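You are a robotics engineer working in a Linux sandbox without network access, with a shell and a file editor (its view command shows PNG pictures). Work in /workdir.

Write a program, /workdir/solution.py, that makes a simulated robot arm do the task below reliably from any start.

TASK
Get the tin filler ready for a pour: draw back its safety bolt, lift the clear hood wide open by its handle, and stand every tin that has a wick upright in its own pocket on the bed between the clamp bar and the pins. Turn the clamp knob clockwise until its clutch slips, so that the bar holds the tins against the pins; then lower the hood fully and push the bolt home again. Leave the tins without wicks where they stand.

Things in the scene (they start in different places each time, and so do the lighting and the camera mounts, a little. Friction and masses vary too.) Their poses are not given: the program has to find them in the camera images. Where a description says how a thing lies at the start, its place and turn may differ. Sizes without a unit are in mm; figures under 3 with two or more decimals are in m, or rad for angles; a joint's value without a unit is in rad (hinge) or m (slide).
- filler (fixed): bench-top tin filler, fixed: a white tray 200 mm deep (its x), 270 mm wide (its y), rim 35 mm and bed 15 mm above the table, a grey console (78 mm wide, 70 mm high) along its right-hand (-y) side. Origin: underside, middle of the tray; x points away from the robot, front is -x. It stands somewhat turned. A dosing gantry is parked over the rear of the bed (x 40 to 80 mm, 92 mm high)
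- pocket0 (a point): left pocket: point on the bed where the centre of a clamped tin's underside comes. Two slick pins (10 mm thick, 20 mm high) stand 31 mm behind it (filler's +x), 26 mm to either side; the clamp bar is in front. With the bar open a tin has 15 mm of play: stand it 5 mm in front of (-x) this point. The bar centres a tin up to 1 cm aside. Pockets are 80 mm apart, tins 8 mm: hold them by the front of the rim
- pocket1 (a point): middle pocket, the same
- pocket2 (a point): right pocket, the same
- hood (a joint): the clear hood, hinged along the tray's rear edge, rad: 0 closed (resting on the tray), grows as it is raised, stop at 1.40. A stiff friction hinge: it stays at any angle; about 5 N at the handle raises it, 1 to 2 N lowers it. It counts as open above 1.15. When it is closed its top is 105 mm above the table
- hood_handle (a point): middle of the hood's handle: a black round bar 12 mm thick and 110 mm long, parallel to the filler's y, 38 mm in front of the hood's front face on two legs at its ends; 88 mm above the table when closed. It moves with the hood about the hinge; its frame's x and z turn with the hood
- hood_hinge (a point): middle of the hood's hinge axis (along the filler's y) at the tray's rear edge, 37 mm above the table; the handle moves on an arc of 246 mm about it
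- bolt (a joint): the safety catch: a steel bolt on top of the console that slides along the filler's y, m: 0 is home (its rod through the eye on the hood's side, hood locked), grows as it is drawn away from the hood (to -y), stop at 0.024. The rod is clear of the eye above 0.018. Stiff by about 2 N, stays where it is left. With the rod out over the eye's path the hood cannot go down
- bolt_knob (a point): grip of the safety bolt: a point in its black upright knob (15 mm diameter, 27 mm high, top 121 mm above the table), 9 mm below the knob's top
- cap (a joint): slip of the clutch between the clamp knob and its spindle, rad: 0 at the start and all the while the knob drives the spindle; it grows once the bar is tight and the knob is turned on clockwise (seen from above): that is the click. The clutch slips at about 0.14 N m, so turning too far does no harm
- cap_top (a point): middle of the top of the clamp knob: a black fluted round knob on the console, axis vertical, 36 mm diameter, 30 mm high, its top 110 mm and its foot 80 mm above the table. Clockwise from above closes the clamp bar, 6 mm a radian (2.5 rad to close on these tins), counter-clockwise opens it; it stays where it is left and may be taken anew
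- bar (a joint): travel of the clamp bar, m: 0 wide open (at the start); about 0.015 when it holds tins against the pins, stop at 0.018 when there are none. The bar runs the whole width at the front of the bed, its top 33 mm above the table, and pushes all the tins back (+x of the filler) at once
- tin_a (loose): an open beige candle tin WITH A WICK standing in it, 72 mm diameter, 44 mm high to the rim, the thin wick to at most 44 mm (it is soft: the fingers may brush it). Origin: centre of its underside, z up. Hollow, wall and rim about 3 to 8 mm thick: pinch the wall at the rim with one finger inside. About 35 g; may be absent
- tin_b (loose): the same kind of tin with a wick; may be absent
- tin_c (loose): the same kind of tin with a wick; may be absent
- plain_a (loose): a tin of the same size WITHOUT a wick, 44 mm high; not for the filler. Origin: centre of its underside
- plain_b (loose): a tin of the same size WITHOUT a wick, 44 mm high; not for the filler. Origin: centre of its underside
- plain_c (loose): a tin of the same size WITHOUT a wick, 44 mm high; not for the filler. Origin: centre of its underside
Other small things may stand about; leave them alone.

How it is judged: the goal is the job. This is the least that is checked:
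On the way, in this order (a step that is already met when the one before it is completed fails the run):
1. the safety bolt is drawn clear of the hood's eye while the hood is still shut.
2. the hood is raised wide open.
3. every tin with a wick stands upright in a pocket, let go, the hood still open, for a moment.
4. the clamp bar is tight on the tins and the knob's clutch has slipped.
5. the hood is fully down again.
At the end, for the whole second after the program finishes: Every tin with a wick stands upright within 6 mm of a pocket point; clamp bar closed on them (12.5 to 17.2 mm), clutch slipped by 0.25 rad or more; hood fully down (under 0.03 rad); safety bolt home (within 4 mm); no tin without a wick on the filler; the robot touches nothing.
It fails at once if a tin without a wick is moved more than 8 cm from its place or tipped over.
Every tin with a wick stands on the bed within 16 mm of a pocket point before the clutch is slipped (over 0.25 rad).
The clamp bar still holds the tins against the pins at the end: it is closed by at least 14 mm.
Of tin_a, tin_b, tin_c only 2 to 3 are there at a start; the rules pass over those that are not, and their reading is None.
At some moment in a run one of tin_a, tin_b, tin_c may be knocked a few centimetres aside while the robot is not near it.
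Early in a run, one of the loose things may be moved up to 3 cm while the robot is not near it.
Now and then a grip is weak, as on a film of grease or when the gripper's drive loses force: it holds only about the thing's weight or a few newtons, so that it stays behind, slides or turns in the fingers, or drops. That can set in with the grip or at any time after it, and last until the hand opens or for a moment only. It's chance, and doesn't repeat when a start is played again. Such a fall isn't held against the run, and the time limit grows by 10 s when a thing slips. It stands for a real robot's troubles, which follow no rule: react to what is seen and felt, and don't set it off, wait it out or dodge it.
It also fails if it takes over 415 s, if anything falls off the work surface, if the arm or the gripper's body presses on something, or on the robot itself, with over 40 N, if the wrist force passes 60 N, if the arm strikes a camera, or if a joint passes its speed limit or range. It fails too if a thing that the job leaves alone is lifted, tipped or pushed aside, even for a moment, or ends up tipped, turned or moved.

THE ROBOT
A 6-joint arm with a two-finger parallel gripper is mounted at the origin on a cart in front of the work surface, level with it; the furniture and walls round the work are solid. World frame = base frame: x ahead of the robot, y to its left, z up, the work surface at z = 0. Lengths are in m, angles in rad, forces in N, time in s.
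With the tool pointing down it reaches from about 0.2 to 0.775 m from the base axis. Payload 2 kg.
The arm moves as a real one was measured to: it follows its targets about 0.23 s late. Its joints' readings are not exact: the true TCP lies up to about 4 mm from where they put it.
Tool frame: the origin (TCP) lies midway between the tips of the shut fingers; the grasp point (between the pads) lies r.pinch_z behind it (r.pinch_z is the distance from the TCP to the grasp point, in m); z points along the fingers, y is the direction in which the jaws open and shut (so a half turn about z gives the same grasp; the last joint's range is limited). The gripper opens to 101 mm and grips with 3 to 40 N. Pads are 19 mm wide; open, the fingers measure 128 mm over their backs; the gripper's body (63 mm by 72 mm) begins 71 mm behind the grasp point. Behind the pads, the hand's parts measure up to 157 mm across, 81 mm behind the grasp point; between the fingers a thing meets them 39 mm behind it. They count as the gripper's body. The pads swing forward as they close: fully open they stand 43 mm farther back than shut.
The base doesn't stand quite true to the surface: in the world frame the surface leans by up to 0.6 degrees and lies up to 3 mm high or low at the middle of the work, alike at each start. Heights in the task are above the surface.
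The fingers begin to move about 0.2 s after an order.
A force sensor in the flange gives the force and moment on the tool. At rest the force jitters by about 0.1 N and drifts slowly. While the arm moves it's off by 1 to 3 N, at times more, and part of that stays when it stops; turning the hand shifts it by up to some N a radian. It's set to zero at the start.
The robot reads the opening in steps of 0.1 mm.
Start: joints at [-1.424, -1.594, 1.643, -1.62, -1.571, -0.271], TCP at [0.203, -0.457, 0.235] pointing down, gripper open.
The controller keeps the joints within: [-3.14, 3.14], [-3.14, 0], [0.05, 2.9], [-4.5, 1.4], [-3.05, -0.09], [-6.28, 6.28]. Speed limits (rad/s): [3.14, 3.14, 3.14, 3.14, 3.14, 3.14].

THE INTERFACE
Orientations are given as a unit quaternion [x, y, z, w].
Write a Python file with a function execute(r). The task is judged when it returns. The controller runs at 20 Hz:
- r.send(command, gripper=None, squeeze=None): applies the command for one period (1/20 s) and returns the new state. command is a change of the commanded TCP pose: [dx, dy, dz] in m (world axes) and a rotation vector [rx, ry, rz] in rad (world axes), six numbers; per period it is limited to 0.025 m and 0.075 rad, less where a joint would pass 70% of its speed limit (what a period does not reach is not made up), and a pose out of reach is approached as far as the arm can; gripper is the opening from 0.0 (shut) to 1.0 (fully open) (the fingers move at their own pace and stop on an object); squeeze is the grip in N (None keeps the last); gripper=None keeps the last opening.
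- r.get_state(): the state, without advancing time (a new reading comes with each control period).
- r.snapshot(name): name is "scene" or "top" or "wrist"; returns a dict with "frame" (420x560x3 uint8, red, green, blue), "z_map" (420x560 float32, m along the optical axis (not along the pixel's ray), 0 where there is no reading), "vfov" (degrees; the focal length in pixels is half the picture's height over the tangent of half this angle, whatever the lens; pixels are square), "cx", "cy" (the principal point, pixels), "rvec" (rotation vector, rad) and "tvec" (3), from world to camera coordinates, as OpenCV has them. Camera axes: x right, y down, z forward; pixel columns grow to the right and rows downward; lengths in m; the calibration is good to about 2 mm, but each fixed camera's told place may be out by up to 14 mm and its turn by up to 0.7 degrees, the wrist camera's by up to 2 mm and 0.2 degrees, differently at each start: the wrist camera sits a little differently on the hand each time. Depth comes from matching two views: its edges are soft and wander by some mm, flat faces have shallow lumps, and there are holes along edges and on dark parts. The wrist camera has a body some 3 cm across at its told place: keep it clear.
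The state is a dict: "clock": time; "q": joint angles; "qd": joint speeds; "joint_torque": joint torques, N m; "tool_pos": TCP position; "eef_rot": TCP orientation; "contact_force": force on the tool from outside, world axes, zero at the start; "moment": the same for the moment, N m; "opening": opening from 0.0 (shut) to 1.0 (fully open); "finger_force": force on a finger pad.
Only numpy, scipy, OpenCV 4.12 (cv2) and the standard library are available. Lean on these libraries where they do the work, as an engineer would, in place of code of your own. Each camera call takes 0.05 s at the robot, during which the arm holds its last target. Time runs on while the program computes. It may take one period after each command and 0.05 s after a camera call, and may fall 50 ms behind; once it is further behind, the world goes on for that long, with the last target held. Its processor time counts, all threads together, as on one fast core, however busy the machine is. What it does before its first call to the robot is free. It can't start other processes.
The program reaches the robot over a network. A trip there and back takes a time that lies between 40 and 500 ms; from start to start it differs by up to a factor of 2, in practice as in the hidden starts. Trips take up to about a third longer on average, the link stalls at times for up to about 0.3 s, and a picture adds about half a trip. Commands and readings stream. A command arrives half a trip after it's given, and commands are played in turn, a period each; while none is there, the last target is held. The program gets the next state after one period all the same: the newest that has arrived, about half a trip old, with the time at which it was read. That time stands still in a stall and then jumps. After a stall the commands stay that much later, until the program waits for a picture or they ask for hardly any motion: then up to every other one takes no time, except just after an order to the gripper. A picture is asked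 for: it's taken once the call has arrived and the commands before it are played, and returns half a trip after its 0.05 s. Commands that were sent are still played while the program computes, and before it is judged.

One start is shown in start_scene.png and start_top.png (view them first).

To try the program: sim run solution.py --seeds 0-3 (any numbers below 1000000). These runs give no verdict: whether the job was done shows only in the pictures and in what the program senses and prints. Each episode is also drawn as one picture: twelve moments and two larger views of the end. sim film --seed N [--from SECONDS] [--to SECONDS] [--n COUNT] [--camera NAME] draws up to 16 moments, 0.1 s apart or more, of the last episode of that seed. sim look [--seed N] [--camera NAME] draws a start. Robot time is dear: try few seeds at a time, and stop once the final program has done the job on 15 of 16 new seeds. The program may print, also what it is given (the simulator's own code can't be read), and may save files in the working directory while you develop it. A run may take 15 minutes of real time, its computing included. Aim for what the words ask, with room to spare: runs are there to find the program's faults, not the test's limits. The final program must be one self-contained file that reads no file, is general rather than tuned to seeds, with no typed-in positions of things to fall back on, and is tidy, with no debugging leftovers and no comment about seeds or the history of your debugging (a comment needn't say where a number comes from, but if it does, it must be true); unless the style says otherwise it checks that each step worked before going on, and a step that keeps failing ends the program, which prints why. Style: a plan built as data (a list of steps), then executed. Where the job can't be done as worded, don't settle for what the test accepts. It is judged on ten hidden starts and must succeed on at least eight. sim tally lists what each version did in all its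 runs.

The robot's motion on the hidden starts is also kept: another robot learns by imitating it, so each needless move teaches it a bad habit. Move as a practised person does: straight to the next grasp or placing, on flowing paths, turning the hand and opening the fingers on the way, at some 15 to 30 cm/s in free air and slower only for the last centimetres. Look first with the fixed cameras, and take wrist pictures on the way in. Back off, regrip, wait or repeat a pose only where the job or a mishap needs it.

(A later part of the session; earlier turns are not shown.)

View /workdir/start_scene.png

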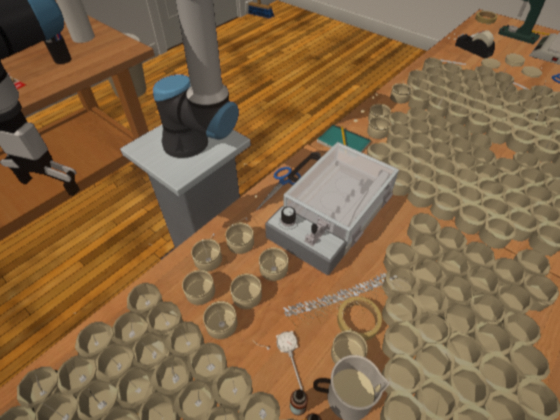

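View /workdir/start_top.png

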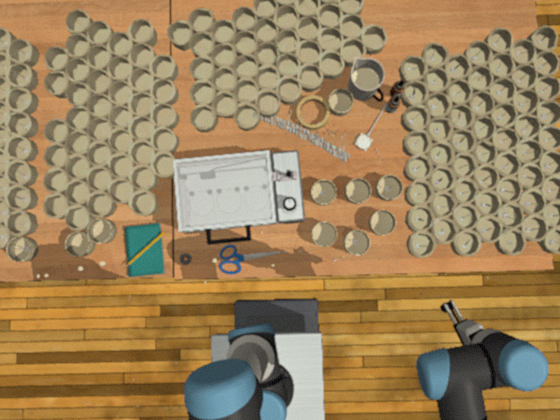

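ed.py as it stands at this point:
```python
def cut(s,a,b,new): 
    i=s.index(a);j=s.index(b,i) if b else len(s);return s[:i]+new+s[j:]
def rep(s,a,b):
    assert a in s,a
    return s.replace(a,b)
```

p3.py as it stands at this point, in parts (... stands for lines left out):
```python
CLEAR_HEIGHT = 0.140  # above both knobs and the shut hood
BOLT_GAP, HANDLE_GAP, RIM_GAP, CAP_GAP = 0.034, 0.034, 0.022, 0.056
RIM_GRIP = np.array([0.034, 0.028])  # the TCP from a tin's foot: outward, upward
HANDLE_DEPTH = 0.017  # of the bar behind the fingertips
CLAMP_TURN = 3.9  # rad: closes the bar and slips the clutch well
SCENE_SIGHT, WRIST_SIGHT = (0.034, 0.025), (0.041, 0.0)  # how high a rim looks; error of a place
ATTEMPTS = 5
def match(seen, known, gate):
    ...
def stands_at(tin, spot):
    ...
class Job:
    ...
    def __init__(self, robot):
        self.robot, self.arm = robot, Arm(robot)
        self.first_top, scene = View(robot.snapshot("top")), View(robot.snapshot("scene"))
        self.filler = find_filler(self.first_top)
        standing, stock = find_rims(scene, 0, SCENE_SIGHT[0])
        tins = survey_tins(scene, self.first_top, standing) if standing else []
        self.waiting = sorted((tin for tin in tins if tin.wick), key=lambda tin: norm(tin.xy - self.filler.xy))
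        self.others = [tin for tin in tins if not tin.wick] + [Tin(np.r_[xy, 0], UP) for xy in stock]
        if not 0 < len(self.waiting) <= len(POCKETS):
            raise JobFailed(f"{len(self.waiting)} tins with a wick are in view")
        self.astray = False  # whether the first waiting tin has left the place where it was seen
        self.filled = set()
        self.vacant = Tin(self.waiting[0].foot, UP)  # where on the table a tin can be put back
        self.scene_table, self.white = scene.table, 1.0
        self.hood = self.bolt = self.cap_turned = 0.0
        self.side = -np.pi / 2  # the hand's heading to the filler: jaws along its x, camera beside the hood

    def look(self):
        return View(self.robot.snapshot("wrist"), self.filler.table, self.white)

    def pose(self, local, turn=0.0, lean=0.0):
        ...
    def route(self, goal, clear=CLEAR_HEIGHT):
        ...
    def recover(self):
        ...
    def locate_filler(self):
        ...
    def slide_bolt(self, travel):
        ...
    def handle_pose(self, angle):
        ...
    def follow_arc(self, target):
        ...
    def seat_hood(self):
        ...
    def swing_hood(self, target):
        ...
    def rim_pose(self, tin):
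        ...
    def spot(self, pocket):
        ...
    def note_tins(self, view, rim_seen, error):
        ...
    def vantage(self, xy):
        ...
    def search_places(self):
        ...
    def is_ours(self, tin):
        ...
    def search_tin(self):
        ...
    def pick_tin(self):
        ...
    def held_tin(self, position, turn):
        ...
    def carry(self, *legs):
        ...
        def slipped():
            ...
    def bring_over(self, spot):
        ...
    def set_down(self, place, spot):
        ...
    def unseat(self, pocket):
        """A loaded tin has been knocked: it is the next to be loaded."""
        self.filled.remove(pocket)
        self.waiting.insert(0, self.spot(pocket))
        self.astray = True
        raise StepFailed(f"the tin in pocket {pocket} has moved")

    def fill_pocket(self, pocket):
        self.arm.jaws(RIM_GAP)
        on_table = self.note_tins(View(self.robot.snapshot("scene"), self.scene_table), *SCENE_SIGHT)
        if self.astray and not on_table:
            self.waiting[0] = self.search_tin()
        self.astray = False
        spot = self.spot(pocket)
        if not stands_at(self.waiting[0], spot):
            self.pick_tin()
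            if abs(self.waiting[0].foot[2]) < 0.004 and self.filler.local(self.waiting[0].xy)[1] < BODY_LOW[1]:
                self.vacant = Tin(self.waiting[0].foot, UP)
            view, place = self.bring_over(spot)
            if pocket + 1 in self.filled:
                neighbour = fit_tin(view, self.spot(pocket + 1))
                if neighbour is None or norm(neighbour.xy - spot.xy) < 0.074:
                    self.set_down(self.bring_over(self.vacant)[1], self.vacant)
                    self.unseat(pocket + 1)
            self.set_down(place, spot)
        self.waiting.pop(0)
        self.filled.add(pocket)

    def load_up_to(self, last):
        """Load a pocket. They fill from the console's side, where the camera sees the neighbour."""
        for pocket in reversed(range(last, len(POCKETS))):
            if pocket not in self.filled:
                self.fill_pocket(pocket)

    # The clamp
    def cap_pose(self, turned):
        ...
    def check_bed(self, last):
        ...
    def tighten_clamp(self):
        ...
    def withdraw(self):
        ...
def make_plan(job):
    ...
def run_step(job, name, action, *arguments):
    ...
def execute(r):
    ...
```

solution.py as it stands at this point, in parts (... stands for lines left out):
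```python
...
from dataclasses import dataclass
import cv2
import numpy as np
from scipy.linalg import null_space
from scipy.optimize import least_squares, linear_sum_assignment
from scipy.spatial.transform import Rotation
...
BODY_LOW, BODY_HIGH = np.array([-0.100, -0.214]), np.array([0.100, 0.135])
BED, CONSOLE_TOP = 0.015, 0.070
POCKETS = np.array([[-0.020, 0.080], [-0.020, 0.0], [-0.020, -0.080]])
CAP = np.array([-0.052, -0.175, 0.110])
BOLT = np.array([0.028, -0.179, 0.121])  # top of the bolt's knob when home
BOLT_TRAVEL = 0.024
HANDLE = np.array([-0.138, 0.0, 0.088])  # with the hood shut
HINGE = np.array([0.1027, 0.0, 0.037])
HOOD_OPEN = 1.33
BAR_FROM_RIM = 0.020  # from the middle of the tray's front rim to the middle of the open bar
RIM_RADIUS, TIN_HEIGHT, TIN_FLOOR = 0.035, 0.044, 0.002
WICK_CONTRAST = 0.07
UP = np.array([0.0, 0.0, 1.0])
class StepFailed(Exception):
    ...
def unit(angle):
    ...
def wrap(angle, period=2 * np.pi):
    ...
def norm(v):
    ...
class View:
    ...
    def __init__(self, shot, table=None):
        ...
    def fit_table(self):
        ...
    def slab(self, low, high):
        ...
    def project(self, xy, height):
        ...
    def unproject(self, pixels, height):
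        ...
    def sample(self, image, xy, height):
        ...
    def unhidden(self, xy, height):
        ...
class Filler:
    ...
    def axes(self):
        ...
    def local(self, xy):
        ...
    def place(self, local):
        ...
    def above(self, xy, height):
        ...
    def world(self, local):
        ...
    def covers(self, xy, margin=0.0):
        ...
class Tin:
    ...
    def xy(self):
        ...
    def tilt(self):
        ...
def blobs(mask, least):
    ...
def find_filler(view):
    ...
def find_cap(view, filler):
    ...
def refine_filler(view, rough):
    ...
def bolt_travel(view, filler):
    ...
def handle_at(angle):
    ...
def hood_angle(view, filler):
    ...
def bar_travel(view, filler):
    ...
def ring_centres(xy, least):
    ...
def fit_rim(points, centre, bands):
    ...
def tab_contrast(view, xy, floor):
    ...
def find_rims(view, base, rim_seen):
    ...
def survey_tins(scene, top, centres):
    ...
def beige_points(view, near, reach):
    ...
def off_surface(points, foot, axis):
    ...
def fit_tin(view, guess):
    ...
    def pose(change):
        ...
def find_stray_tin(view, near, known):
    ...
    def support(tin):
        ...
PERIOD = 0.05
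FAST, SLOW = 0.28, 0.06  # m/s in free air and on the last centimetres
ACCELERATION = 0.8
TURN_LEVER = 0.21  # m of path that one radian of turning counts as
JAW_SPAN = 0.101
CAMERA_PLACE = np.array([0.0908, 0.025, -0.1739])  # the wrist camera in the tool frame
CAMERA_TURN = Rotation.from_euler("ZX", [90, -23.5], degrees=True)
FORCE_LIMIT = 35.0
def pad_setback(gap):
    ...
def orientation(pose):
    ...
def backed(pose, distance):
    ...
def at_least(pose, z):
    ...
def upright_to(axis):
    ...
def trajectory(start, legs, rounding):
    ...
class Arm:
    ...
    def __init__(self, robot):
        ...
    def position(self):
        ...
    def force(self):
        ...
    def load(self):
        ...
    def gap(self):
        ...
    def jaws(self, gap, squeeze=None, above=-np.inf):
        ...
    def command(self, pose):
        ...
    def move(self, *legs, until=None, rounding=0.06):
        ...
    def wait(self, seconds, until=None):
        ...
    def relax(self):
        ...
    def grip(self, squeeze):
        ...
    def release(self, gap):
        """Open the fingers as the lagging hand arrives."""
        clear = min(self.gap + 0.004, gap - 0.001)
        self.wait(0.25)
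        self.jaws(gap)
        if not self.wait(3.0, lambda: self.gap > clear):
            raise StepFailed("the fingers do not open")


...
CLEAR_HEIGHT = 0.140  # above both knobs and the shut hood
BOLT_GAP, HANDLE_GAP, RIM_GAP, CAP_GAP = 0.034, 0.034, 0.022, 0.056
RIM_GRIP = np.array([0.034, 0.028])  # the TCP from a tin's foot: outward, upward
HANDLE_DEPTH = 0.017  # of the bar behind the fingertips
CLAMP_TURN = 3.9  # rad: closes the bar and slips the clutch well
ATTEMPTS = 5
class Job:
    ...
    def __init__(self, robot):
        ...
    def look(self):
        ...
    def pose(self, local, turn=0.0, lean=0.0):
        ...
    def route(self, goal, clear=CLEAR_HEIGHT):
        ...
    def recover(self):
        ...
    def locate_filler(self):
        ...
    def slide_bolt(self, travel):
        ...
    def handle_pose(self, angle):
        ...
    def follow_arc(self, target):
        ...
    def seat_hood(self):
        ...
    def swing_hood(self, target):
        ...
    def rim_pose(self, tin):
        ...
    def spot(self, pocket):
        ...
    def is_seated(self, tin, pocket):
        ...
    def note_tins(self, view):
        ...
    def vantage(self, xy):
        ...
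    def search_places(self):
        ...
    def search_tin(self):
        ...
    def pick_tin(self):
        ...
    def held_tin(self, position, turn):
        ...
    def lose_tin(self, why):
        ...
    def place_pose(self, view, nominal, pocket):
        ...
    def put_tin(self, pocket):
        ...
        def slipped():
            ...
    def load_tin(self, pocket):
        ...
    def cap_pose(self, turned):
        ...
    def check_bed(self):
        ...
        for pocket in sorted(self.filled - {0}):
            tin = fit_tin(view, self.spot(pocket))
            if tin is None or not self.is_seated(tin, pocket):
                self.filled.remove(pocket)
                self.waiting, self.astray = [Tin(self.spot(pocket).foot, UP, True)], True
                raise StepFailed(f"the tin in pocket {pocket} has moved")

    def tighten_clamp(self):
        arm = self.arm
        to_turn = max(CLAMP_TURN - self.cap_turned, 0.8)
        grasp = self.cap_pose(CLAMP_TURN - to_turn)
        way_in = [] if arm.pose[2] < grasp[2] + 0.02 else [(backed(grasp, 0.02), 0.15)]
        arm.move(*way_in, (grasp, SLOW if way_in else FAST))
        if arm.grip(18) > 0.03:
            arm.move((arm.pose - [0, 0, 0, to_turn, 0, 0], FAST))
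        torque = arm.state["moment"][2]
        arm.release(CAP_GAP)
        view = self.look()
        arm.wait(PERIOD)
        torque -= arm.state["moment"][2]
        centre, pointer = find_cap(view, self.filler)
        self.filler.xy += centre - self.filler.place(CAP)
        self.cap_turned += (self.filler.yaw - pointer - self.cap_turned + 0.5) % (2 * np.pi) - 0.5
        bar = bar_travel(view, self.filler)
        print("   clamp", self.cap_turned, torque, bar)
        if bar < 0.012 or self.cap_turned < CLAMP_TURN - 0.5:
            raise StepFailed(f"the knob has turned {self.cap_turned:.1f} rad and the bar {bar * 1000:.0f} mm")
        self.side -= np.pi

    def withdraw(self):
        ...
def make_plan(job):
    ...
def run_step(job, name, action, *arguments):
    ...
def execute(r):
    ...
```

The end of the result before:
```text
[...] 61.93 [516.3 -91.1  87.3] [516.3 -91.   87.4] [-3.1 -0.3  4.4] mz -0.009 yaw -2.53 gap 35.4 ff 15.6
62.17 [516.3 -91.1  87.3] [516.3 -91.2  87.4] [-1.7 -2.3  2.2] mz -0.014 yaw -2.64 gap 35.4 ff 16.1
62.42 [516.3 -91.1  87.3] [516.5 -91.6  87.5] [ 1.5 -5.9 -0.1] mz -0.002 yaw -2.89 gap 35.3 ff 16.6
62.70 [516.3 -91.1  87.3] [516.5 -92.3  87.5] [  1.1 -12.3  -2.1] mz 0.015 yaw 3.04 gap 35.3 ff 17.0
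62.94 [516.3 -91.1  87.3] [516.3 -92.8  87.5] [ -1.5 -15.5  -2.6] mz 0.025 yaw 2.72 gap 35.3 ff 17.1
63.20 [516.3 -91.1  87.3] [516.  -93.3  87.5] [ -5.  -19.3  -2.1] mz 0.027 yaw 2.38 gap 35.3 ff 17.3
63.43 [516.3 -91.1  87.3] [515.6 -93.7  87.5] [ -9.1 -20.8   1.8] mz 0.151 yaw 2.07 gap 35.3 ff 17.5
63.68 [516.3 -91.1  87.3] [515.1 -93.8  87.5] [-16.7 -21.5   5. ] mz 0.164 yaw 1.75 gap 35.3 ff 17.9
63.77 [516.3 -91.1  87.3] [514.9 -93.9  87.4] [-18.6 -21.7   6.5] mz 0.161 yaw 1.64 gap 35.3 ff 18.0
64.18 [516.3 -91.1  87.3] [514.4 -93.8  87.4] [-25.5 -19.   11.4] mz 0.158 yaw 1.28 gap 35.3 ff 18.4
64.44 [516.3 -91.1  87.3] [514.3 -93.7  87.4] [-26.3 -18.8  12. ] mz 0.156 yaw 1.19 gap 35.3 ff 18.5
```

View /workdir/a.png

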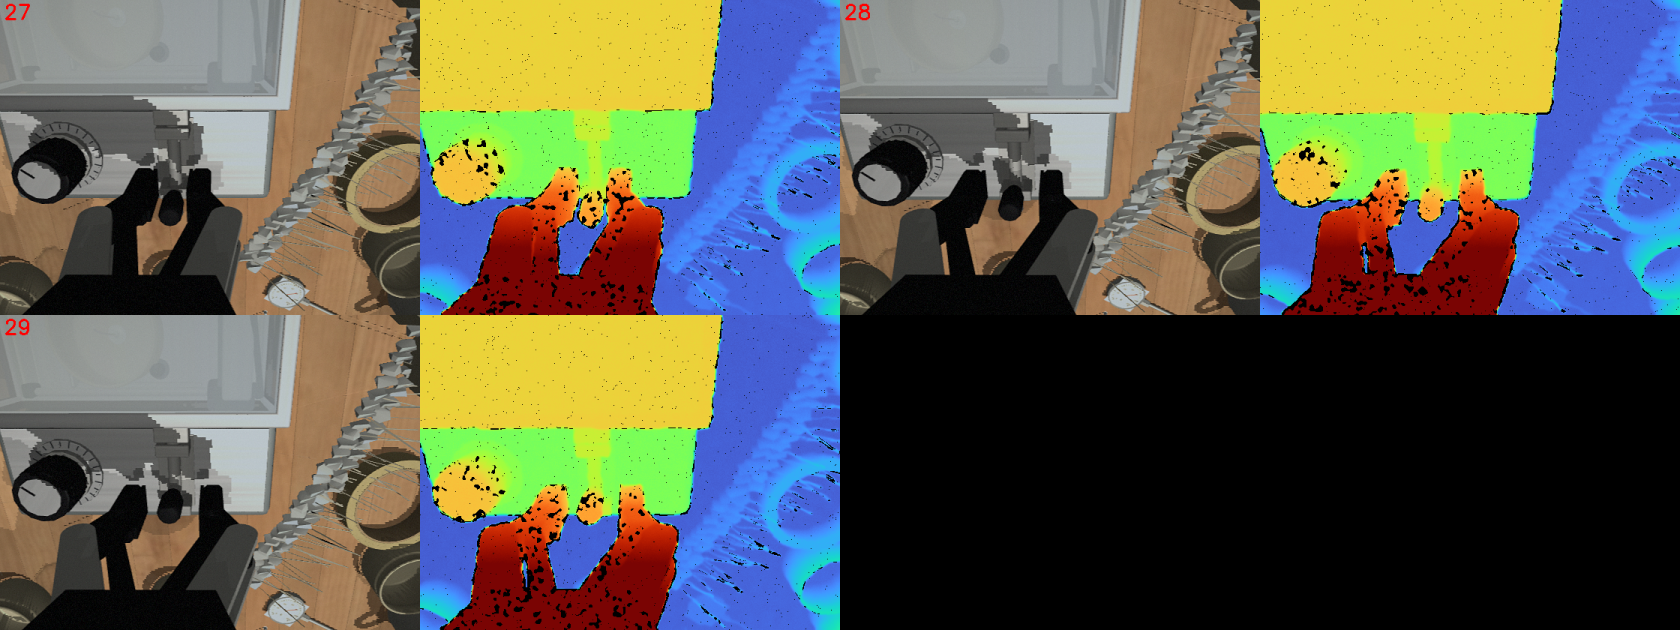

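```bash
cd /workdir; python3 - <<'E'
from ed import *
s=open('p3.py').read()
s=rep(s,"        self.filler.xy += centre - self.filler.place(CAP)\n","")
s=rep(s,"        self.side -= np.pi\n","""        # The hand stays half a turn round. That reverses the camera's error, so the truth lies midway.
        self.side -= np.pi
        self.camera_error = (centre - self.filler.place(CAP)) / 2
        self.filler.xy += self.camera_error
""")
s=rep(s,"self.filler.table, self.white)","self.filler.table, self.white, self.camera_error)")
s=rep(s,"self.scene_table, self.white = scene.table, 1.0","self.scene_table, self.white, self.camera_error = scene.table, 1.0, np.zeros(2)")
s=rep(s,"    def load_up_to(self, last):\n        \"\"\"Load a pocket. They fill from the console's side, where the camera sees the neighbour.","    def load_up_to(self, last):\n        \"\"\"Fill the empty pockets up to one, from the console's side so that the camera sees each neighbour.")
s=rep(s,"    def fill_pocket(self, pocket):\n","    def fill_pocket(self, pocket):\n        \"\"\"Stand the first waiting tin in a pocket; it goes back to the table if a neighbour is in the way.\"\"\"\n")
s=rep(s,"    def tighten_clamp(self):\n","    def tighten_clamp(self):\n        \"\"\"Turn the knob; the clutch has slipped if its pointer has gone well past what closes the bar.\"\"\"\n")
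open('p3.py','w').write(s)
s=open('p2.py').read()
s=rep(s,"clear = min(self.gap + 0.004, gap - 0.001)","clear = min(self.gap + 0.008, gap - 0.001)")
open('p2.py','w').write(s)
E
cat p1.py p2.py p3.py > solution.py; awk 'length>120' solution.py; sed -n '/- motion/,$p' solution.py
```

```text
        return np.r_[self.filler.above(point, point[2]), self.filler.yaw + self.side + turns[best], tilt.as_rotvec()[:2]]
# -------------------------------------------------------------------- motion

PERIOD = 0.05
FAST, SLOW = 0.28, 0.06  # m/s in free air and on the last centimetres
ACCELERATION = 0.8
TURN_LEVER = 0.21  # m of path that one radian of turning counts as
JAW_SPAN = 0.101
CAMERA_PLACE = np.array([0.0908, 0.025, -0.1739])  # the wrist camera in the tool frame
CAMERA_TURN = Rotation.from_euler("ZX", [90, -23.5], degrees=True)
FORCE_LIMIT = 35.0


def orientation(pose):
    """A pose is x, y, z, the heading of the tool's x, and a level rotation vector that tilts the hand."""
    return Rotation.from_rotvec([pose[4], pose[5], 0]) * Rotation.from_euler("ZX", [pose[3], np.pi])


def backed(pose, distance):
    """The pose drawn back along the fingers."""
    return np.r_[pose[:3] - distance * orientation(pose).apply(UP), pose[3:]]


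def at_least(pose, z):
    return np.r_[pose[:2], max(pose[2], z), pose[3:]]


def upright_to(axis):
    """The least rotation from the vertical to an axis; none for a tilt within the measuring error."""
    return Rotation.align_vectors([axis], [UP])[0] if axis[2] < np.cos(0.08) else Rotation.identity()


def trajectory(start, legs, rounding):
    """A pose for each period along legs of (pose, speed), with rounded corners and eased ends."""
    scale = np.array([1, 1, 1, TURN_LEVER, TURN_LEVER, TURN_LEVER])
    corners, speeds = [start * scale], []
    for pose, speed in legs:
        if norm(pose * scale - corners[-1]) > 1e-5:
            corners.append(pose * scale)
            speeds.append(speed)
    if not speeds:
        return []
    sides = np.diff(corners, axis=0)
    lengths = norm(sides)
    cuts = np.r_[0, np.minimum(rounding, 0.48 * np.minimum(lengths[:-1], lengths[1:])), 0]
    ways = sides / lengths[:, None]
    u = np.linspace(0, 1, 20, endpoint=False)[:, None]
    path, limit = [], []
    for i, speed in enumerate(speeds):
        first, last = corners[i] + cuts[i] * ways[i], corners[i + 1] - cuts[i + 1] * ways[i]
        path.append(first + u * (last - first))
        limit.append(np.full(len(u), speed))
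        if i + 1 < len(speeds):
            after = corners[i + 1] + cuts[i + 1] * ways[i + 1]
            path.append((1 - u) ** 2 * last + 2 * u * (1 - u) * corners[i + 1] + u ** 2 * after)
            limit.append(np.linspace(speed, speeds[i + 1], len(u)))
    path, limit = np.vstack(path + [corners[-1]]), np.concatenate(limit + [[0.0]])
    steps = norm(np.diff(path, axis=0))
    bends = norm(np.diff(np.diff(path, axis=0) / steps[:, None], axis=0)) / np.maximum(steps[1:], steps[:-1])
    limit[0], limit[1:-1] = 0, np.minimum(limit[1:-1], np.sqrt(1.5 * ACCELERATION / (bends + 1e-9)))
    gain = 2 * ACCELERATION * np.r_[0, np.cumsum(steps)]
    rising = np.minimum.accumulate(limit ** 2 - gain) + gain
    falling = np.minimum.accumulate((limit ** 2 + gain)[::-1])[::-1] - gain
    speed = np.sqrt(np.maximum(np.minimum(rising, falling), 0))
    times = np.r_[0, np.cumsum(2 * steps / (speed[1:] + speed[:-1]))]
    ticks = np.linspace(0, times[-1], int(np.ceil(times[-1] / PERIOD)) + 1)[1:]
    return np.column_stack([np.interp(ticks, times, column) for column in path.T]) / scale


class Arm:
    """Streams poses to the robot and keeps its newest state."""

    def __init__(self, robot):
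        self.robot = robot
        self.state = robot.get_state()
        self.turn = Rotation.from_quat(self.state["eef_rot"])
        self.pose = np.r_[self.position, self.turn.as_euler("ZYX")[0], 0, 0]
        self.order, self.order_above = {}, -np.inf
        self.free_force = self.force

    @property
    def position(self):
        return np.array(self.state["tool_pos"])

    @property
    def force(self):
        return np.array(self.state["contact_force"])

    @property
    def load(self):
        """The force on the hand, less what the sensor read before the last grip."""
        return self.force - self.free_force

    @property
    def gap(self):
        return self.state["opening"] * JAW_SPAN

    def jaws(self, gap, squeeze=None, above=-np.inf):
        """Order the fingers; the order goes out with the next command once the hand is above a height."""
        self.order, self.order_above = {"gripper": gap / JAW_SPAN, "squeeze": squeeze}, above

    def command(self, pose):
        turn = orientation(pose)
        change = np.r_[pose[:3] - self.pose[:3], (turn * self.turn.inv()).as_rotvec()]
        order = {}
        if self.position[2] > self.order_above:
            order, self.order = self.order, {}
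        self.state = self.robot.send(change, **order)
        self.pose, self.turn = np.array(pose), turn

    def move(self, *legs, until=None, rounding=0.06):
        """Follow legs of (pose, speed); True if until() cut the move short."""
        for pose in trajectory(self.pose, legs, rounding):
            self.command(pose)
            if norm(self.force) > FORCE_LIMIT:
                raise StepFailed("the hand met too much resistance")
            if until and until():
                return True
        return False

    def wait(self, seconds, until=None):
        for _ in range(round(seconds / PERIOD)):
            self.command(self.pose)
            if until and until():
                return True
        return False

    def relax(self):
        """Command the place where the hand is held, which takes the strain off it."""
        self.command(np.r_[self.pose[:3] + np.clip(self.position - self.pose[:3], -0.004, 0.004), self.pose[3:]])

    def flinch(self):
        """Take back at once the commands that the lagging hand has not yet carried out."""
        way = np.r_[self.position - self.pose[:3], 0, 0, 0]
        for pose in np.linspace(self.pose, self.pose + way, int(norm(way) / 0.018) + 2)[1:]:
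            self.command(pose)

    def grip(self, squeeze):
        """Shut the fingers as the lagging hand arrives and return the width of what they hold."""
        self.wait(0.15)
        self.jaws(0, squeeze)
        self.wait(0.2)
        self.free_force = self.force
        self.wait(1.5, lambda: self.state["finger_force"] > squeeze / 2 or self.gap < 0.001)
        self.wait(PERIOD)
        self.relax()
        return self.gap

    def release(self, gap, delay=0.25):
        """Open the fingers as the lagging hand arrives."""
        clear = min(self.gap + 0.008, gap - 0.001)
        self.wait(delay)
        self.jaws(gap)
        if not self.wait(3.0, lambda: self.gap > clear):
            raise StepFailed("the fingers do not open")


# ------------------------------------------------------------------- the job

CLEAR_HEIGHT = 0.140  # above both knobs and the shut hood
BOLT_GAP, HANDLE_GAP, RIM_GAP, CAP_GAP = 0.034, 0.034, 0.022, 0.056
RIM_GRIP = np.array([0.034, 0.028])  # the TCP from a tin's foot: outward, upward
HANDLE_DEPTH = 0.017  # of the bar behind the fingertips
CLAMP_TURN = 3.9  # rad: closes the bar and slips the clutch well
SCENE_SIGHT, WRIST_SIGHT = (0.034, 0.025), (0.041, 0.0)  # how high a rim looks; error of a place
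ATTEMPTS = 5


def match(seen, known, gate):
    """Pairs of a seen and a known tin, no farther apart than a gate."""
    cost = np.reshape([min(norm(a.xy - b.xy), gate) for a in seen for b in known], (len(seen), len(known)))
    return [(seen[i], known[j]) for i, j in zip(*linear_sum_assignment(np.sqrt(cost))) if cost[i, j] < gate]


def stands_at(tin, spot):
    if tin is None:
        return False
    return norm(tin.xy - spot.xy) < 0.009 and abs(tin.foot[2] - spot.foot[2]) < 0.005 and tin.tilt < 0.13


class Job:
    """What is known about the scene, and the steps that the plan is made of."""

    def __init__(self, robot):
        self.robot, self.arm = robot, Arm(robot)
        self.first_top, scene = View(robot.snapshot("top")), View(robot.snapshot("scene"))
        self.filler = find_filler(self.first_top)
        standing, stock = find_rims(scene, 0, SCENE_SIGHT[0])
        tins = survey_tins(scene, self.first_top, standing) if standing else []
        self.waiting = sorted((tin for tin in tins if tin.wick), key=lambda tin: norm(tin.xy - self.filler.xy))
        self.others = [tin for tin in tins if not tin.wick] + [Tin(np.r_[xy, 0], UP) for xy in stock]
        if not 0 < len(self.waiting) <= len(POCKETS):
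            raise JobFailed(f"{len(self.waiting)} tins with a wick are in view")
        self.astray = False  # whether the first waiting tin has left the place where it was seen
        self.filled = set()
        self.vacant = Tin(self.waiting[0].foot, UP)  # where on the table a tin can be put back
        self.scene_table, self.white, self.camera_error = scene.table, 1.0, np.zeros(2)
        self.hood = self.bolt = self.cap_turned = 0.0
        self.side = -np.pi / 2  # the hand's heading to the filler: jaws along its x, camera beside the hood

    def look(self):
        return View(self.robot.snapshot("wrist"), self.filler.table, self.white, self.camera_error)

    def pose(self, local, turn=0.0, lean=0.0):
        """The hand at a point of the filler, leaning about the filler's y."""
        filler = self.filler
        return np.r_[filler.world(local), filler.yaw + self.side + turn, lean * filler.axes[1]]

    def route(self, goal, clear=CLEAR_HEIGHT):
        """Legs that lift the hand off, pass the knobs and the open hood, and come down on a goal."""
        on_handle = norm(self.arm.pose[:3] - self.handle_pose(self.hood)[:3]) < 0.04
        start, end = at_least(backed(self.arm.pose, 0.045 * on_handle), clear), at_least(goal, clear)
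        corners = [start, end, goal]
        line = np.linspace(start, end, 40)
        by_hood = line[np.all(self.filler.local(line) > [-0.025, -0.205], axis=1)]
        if self.hood > 1.0 and 0 < len(by_hood) < len(line):
            if max(start[2], end[2]) < 0.27:
                corner = by_hood[len(by_hood) // 2]
                corners.insert(1, np.r_[self.filler.place([-0.04, -0.22]), corner[2:]])
            else:
                corners.insert(1, at_least(by_hood[-1 if start[2] > end[2] else 0], 0.29))
        return [(corner, FAST) for corner in corners]

    def recover(self):
        """After a failed attempt: come to rest, take the strain off the hand and let go."""
        arm = self.arm
        arm.wait(1.0, lambda: norm(arm.state["qd"]) < 0.1 or norm(arm.load) > 20)
        if norm(arm.load) > 20:
            arm.flinch()
        if arm.state["finger_force"] > 0.5 and arm.gap < CAP_GAP - 0.01:
            arm.release(arm.gap + 0.02, delay=0)

    # The bolt

    def locate_filler(self):
        self.arm.move((self.pose([0.01, -0.195, 0.16]), FAST))
        view = View(self.robot.snapshot("wrist"))
        self.filler = refine_filler(view, self.filler)
        self.white = min(np.percentile(blueness(view.rgb[abs(view.height - CONSOLE_TOP) < 0.002]), 25), 1)

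    def slide_bolt(self, travel):
        arm = self.arm
        grasp = self.pose(BOLT - [0, self.bolt, 0.021])
        stroke = travel - self.bolt + np.sign(travel - self.bolt) * 0.001
        arm.jaws(BOLT_GAP)
        way_in = [] if norm(arm.pose[:3] - grasp[:3]) < 0.03 else self.route(backed(grasp, 0.03))
        arm.move(*way_in, (grasp, SLOW))
        if arm.grip(8) > 0.01:
            arm.move((arm.pose - np.r_[stroke * self.filler.axes[1], 0, 0, 0, 0], 0.05))
        arm.release(BOLT_GAP)
        self.bolt = np.clip(bolt_travel(self.look(), self.filler), 0, BOLT_TRAVEL)
        if abs(self.bolt - travel) > 0.002:
            raise StepFailed(f"the bolt stands at {self.bolt * 1000:.0f} mm")

    # The hood

    def handle_pose(self, angle):
        """The hand on the handle; it turns with the hood as far as the arm's reach allows."""
        return backed(self.pose(handle_at(angle), lean=-0.5 + 0.6 * angle / HOOD_OPEN), -HANDLE_DEPTH)

    def follow_arc(self, target):
        """Swing the gripped handle to an angle, giving way across the arc. False if it binds or gets out."""
        arm, hinge = self.arm, self.filler.world(HINGE)
        axis = np.r_[self.filler.axes[1], 0]
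        start = self.handle_pose(self.hood)
        angles = np.linspace(self.hood, target, 24)
        # On the way up the round bar rolls towards the fingertips.
        poses = np.array([backed(self.handle_pose(a), 0.0035 * max(a - self.hood, 0)) for a in angles])
        legs = zip(poses, np.interp(angles, [0.03, 0.2], [0.05, 0.14]))
        path = np.vstack([start, *trajectory(start, legs, 0.06)])
        give = arm.pose[:3] - start[:3]
        for before, pose in zip(path, path[1:]):
            reached = path[np.argmin(norm(path[:, :3] + give - arm.position))]
            along = np.cross(axis, backed(reached, HANDLE_DEPTH)[:3] - hinge) / norm(HANDLE - HINGE)
            error = arm.position + arm.load * 1.5e-5 - reached[:3] - give
            give = np.clip(give + 0.4 * (error - along * (error @ along)), -0.008, 0.008)
            # The lagging arm cuts inside the arc, by an amount that goes with the square of its speed.
            widening = (pose[:3] - hinge) * 0.18 * (norm(pose[:3] - before[:3]) / PERIOD) ** 2
            arm.command(np.r_[pose[:3] + give + widening, pose[3:]])
            if arm.gap < 0.006 or norm(arm.load) > FORCE_LIMIT:
                self.hood = angles[np.argmin(norm(poses - reached))]
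                return False
        self.hood = target
        return True

    def seat_hood(self):
        """Creep down until the hood is felt to rest on the tray."""
        arm = self.arm
        for _ in range(50):
            if arm.load[2] > 5 and arm.position[2] < arm.pose[2] + 0.003:
                break
            lower = np.clip(arm.pose[2] - (arm.position[2] - 0.002), 0, 0.0005)
            arm.command(arm.pose - np.r_[0.2 * lower * self.filler.axes[0], lower, 0, 0, 0])

    def swing_hood(self, target):
        arm, grasp = self.arm, self.handle_pose(self.hood)
        hover = backed(grasp, 0.045)
        arm.jaws(HANDLE_GAP, above=CAP[2] + 0.005)
        way_in = [(hover, FAST)] if abs(self.filler.local(arm.pose)[1]) < 0.02 else self.route(hover)
        arm.move(*way_in, (backed(grasp, 0.02), 0.15), (grasp, SLOW))
        lowered = arm.grip(7) > 0.006 and self.follow_arc(target) and target == 0
        if lowered:
            self.seat_hood()
        arm.release(HANDLE_GAP, delay=0 if lowered else 0.25)
        self.hood = hood_angle(self.look(), self.filler)
        if abs(self.hood - target) > (0.09 if target else 0.014):
            raise StepFailed(f"the hood stands at {self.hood:.2f} rad")

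    # The tins

    def rim_pose(self, tin):
        """The grasp nearest to the front of the rim that leaves the outer finger room."""
        turns = np.radians(np.arange(-100, 101, 10))
        outward = -unit(self.filler.yaw + turns)
        room = np.full(len(turns), 0.012)
        for other in self.others + self.waiting[1:]:
            room = np.minimum(room, norm(tin.xy + 0.052 * outward - other.xy) - 0.049)
        if not self.filler.covers(tin.xy):
            room[self.filler.covers(tin.xy + 0.075 * outward, 0.025)] -= 0.02
        best = np.argmax(room - 0.004 * abs(turns))
        tilt = upright_to(tin.axis)
        point = tin.foot + tilt.apply(np.r_[RIM_GRIP[0] * outward[best], RIM_GRIP[1]])
        return np.r_[self.filler.above(point, point[2]), self.filler.yaw + self.side + turns[best], tilt.as_rotvec()[:2]]

    def spot(self, pocket):
        """A tin as it should stand in a pocket before clamping: short of the pins, clear of the tray's sides."""
        return Tin(np.r_[self.filler.place(POCKETS[pocket] * [1, 0.985] - [0.005, 0]), BED], UP, True)

    def note_tins(self, view, rim_seen, error):
        """Bring the tins on the table up to date from a picture that is good to within an error.

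        Returns whether the first waiting tin is among them.
        """
        seen = [Tin(np.r_[xy, 0], UP, tab_contrast(view, xy, 0.004) > WICK_CONTRAST)
                for xy in find_rims(view, 0, rim_seen)[0] if not self.filler.covers(xy, 0.015)]
        pairs = match([tin for tin in seen if tin.wick], self.waiting, 0.4 if self.astray else 0.15)
        pairs += match([tin for tin in seen if not tin.wick], self.others, 0.05)
        for new, old in pairs:
            if norm(new.foot - old.foot) > error or old.foot[2] > 0.005:
                old.foot, old.axis = new.foot, UP
        return any(old is self.waiting[0] for _, old in pairs)

    def vantage(self, xy):
        """A pose from which the wrist camera overlooks a place."""
        x, y = self.filler.local(xy) + [-0.03, 0.05]
        return self.pose([min(x, -0.03) if y > -0.21 else x, y, 0.19])

    def search_places(self):
        """Where to look for a tin that has got away: where it was, along its route, where something new lies."""
        last = self.waiting[0].xy
        yield last
        along_route = self.filler.place([[-0.04, -0.29], [-0.04, -0.17], [-0.03, -0.06], [-0.03, 0.07]])
        yield from sorted((xy for xy in along_route if 0.05 < norm(xy - last) < 0.25), key=lambda xy: norm(xy - last))
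        top = View(self.robot.snapshot("top"), self.first_top.table)
        new = (cv2.absdiff(top.rgb, self.first_top.rgb).max(axis=2) > 15) & (self.first_top.height > -0.02)
        new &= (top.height - self.first_top.height > 0.012) & (top.height < 0.1)
        new &= ~self.filler.covers(top.points, 0.03)
        for blob in blobs(cv2.dilate(cv2.medianBlur(np.uint8(new), 3), np.ones((7, 7))), 250)[:2]:
            xy = top.unproject(blob.mean(axis=0), 0.03)[0]
            if norm(xy) < 0.75:
                yield xy

    def is_ours(self, tin):
        """A tin is known by its wick, or by being where no other tin would be."""
        return tin is not None and (tin.wick or tin.tilt > 0.2 or self.filler.covers(tin.xy))

    def search_tin(self):
        """Find the first waiting tin again, however it lies."""
        for xy in self.search_places():
            self.arm.move(*self.route(self.vantage(xy), 0.19))
            view = self.look()
            tin = fit_tin(view, self.waiting[0]) if self.note_tins(view, *WRIST_SIGHT) else None
            known = self.others + self.waiting[1:] + [self.spot(pocket) for pocket in self.filled]
            tin = tin or find_stray_tin(view, xy, known)
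            if self.is_ours(tin):
                return tin
        raise JobFailed("a tin with a wick is nowhere to be seen")

    def pick_tin(self):
        """Grip the first waiting tin by its rim."""
        arm = self.arm
        if self.waiting[0].tilt > 0.9:
            raise JobFailed("a tin with a wick has fallen over and cannot be taken by its rim")
        hover = backed(self.rim_pose(self.waiting[0]), 0.06)
        arm.move(*(self.route(hover) if norm(hover[:2] - arm.pose[:2]) > 0.03 else [(hover, FAST)]))
        view = self.look()
        if not self.filler.covers(self.waiting[0].xy):
            self.note_tins(view, *WRIST_SIGHT)
        tin = fit_tin(view, self.waiting[0])
        if not self.is_ours(tin):
            self.astray = True
            raise StepFailed("the tin is not where it was")
        self.waiting[0] = tin
        grasp = self.rim_pose(tin)
        correction = norm(grasp[:2] - hover[:2])
        arm.move((backed(grasp, min(0.026 + correction / 2, 0.06)), FAST), (grasp, SLOW), rounding=0.008)
        if not 0.0015 < arm.grip(20) < 0.012:
            arm.release(RIM_GAP)
            raise StepFailed("the fingers missed the rim")

    def held_tin(self, position, turn):
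        """Where a well held tin is for a place and turn of the hand."""
        foot = position + turn.apply([0, -RIM_GRIP[0], RIM_GRIP[1]])
        return Tin(foot - self.filler.above(foot, 0) * UP, turn.apply(-UP), True)

    def carry(self, *legs):
        """Move with the tin, keeping note of where it was last held firmly."""
        arm = self.arm

        def slipped():
            if arm.state["finger_force"] > 3:
                self.waiting[0] = self.held_tin(arm.position, arm.turn)
            return arm.gap < 0.001

        self.astray = True
        if arm.move(*legs, until=slipped):
            arm.jaws(RIM_GAP)
            if arm.pose[2] < arm.position[2] and norm(arm.pose[:2] - arm.position[:2]) < 0.02:
                arm.flinch()
            raise StepFailed("the tin slipped out of the fingers")

    def bring_over(self, spot):
        """Carry the tin over a spot. Returns a picture and the pose that stands it there as it now hangs."""
        nominal = self.pose(np.r_[self.filler.local(spot.xy) - [RIM_GRIP[0], 0], spot.foot[2] + RIM_GRIP[1]])
        if not self.filler.covers(spot.xy):
            nominal = self.rim_pose(spot)
        self.carry(*self.route(backed(nominal, 0.06), CLEAR_HEIGHT + RIM_GRIP[1]))
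        view = self.look()
        turn = Rotation.from_matrix(view.rot.T) * CAMERA_TURN.inv()
        position = view.eye - turn.apply(CAMERA_PLACE)
        guess = self.held_tin(position, turn)
        tin = fit_tin(view, guess) or find_stray_tin(view, guess.xy, [self.spot(p) for p in self.filled])
        if tin is None or norm(tin.foot - guess.foot) > 0.04 or tin.tilt > 0.6:
            return view, nominal
        to_nominal = orientation(nominal) * turn.inv()
        level = upright_to(to_nominal.apply(tin.axis)).inv()
        reach = (level * to_nominal).apply(self.filler.above(tin.foot, tin.foot[2]) - position)
        place = self.filler.above(spot.xy, spot.foot[2] - 0.0005) - reach
        return view, np.r_[place, nominal[3], level.as_rotvec()[:2]]

    def set_down(self, place, spot):
        self.carry((at_least(place, place[2] + 0.03), 0.15), (place, SLOW))
        self.arm.release(RIM_GAP)
        if not stands_at(fit_tin(self.look(), spot), spot):
            raise StepFailed("the tin does not stand where it was put")
        self.waiting[0], self.astray = Tin(spot.foot, UP, True), False

    def unseat(self, pocket):
        """A loaded tin has been knocked: it is the next to be loaded."""
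        self.filled.remove(pocket)
        self.waiting.insert(0, self.spot(pocket))
        self.astray = True
        raise StepFailed(f"the tin in pocket {pocket} has moved")

    def fill_pocket(self, pocket):
        """Stand the first waiting tin in a pocket; it goes back to the table if a neighbour is in the way."""
        self.arm.jaws(RIM_GAP)
        on_table = self.note_tins(View(self.robot.snapshot("scene"), self.scene_table), *SCENE_SIGHT)
        if self.astray and not on_table:
            self.waiting[0] = self.search_tin()
        self.astray = False
        spot = self.spot(pocket)
        if not stands_at(self.waiting[0], spot):
            self.pick_tin()
            if abs(self.waiting[0].foot[2]) < 0.004 and self.filler.local(self.waiting[0].xy)[1] < BODY_LOW[1]:
                self.vacant = Tin(self.waiting[0].foot, UP)
            view, place = self.bring_over(spot)
            if pocket + 1 in self.filled:
                neighbour = fit_tin(view, self.spot(pocket + 1))
                if neighbour is None or norm(neighbour.xy - spot.xy) < 0.074:
                    self.set_down(self.bring_over(self.vacant)[1], self.vacant)
                    self.unseat(pocket + 1)
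            self.set_down(place, spot)
        self.waiting.pop(0)
        self.filled.add(pocket)

    def load_up_to(self, last):
        """Fill the empty pockets up to one, from the console's side so that the camera sees each neighbour."""
        for pocket in reversed(range(last, len(POCKETS))):
            if pocket not in self.filled:
                self.fill_pocket(pocket)

    # The clamp

    def cap_pose(self, turned):
        return self.pose(CAP - [0, 0, 0.025], turn=(CLAMP_TURN - np.pi) / 2 - turned)

    def check_bed(self, last):
        """On the way to the knob, see that the tins loaded before the last are still in place."""
        self.load_up_to(last)
        self.arm.jaws(CAP_GAP, above=BED + TIN_HEIGHT + 0.005)
        self.arm.move(*self.route(backed(self.cap_pose(0), 0.06)))
        view = self.look()
        for pocket in self.filled - {last}:
            if not stands_at(fit_tin(view, self.spot(pocket)), self.spot(pocket)):
                self.unseat(pocket)

    def tighten_clamp(self):
        """Turn the knob; the clutch has slipped if its pointer has gone well past what closes the bar."""
        arm = self.arm
        to_turn = max(CLAMP_TURN - self.cap_turned, 0.8)
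        grasp = self.cap_pose(CLAMP_TURN - to_turn)
        way_in = [] if arm.pose[2] < grasp[2] + 0.02 else [(backed(grasp, 0.02), 0.15)]
        arm.move(*way_in, (grasp, SLOW if way_in else FAST))
        if arm.grip(18) > 0.03:
            arm.move((arm.pose - [0, 0, 0, to_turn, 0, 0], FAST))
        arm.release(CAP_GAP)
        view = self.look()
        centre, pointer = find_cap(view, self.filler)
        self.cap_turned += (self.filler.yaw - pointer - self.cap_turned + 0.5) % (2 * np.pi) - 0.5
        bar = bar_travel(view, self.filler)
        if bar < 0.0135 or self.cap_turned < CLAMP_TURN - 0.5:
            raise StepFailed(f"the knob has turned {self.cap_turned:.1f} rad and the bar {bar * 1000:.0f} mm")
        # The hand stays half a turn round. That reverses the camera's error, so the truth lies midway.
        self.side -= np.pi
        self.camera_error = (centre - self.filler.place(CAP)) / 2
        self.filler.xy += self.camera_error

    def withdraw(self):
        self.arm.move((backed(self.arm.pose, 0.06), FAST))
        self.arm.wait(0.3)


def make_plan(job):
    """The steps in order: what each is called, what does it, and with what."""
    pockets = range(len(POCKETS))[::-1][:len(job.waiting)]
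    return [
        ("locate the filler", job.locate_filler),
        ("draw the bolt", job.slide_bolt, BOLT_TRAVEL),
        ("raise the hood", job.swing_hood, HOOD_OPEN),
        *[(f"load pocket {pocket}", job.load_up_to, pocket) for pocket in pockets],
        ("check the bed", job.check_bed, pockets[-1]),
        ("tighten the clamp", job.tighten_clamp),
        ("lower the hood", job.swing_hood, 0.0),
        ("push the bolt home", job.slide_bolt, 0.0),
        ("withdraw", job.withdraw),
    ]


def run_step(job, name, action, *arguments):
    for _ in range(ATTEMPTS):
        try:
            return action(*arguments)
        except StepFailed as failure:
            print(f"{name}: {failure}")
            job.recover()
    raise JobFailed(f"could not {name} in {ATTEMPTS} attempts")


def execute(r):
    try:
        job = Job(r)
        for step in make_plan(job):
            run_step(job, *step)
        print("the filler is ready")
    except JobFailed as failure:
        print(f"stopped: {failure}")
```

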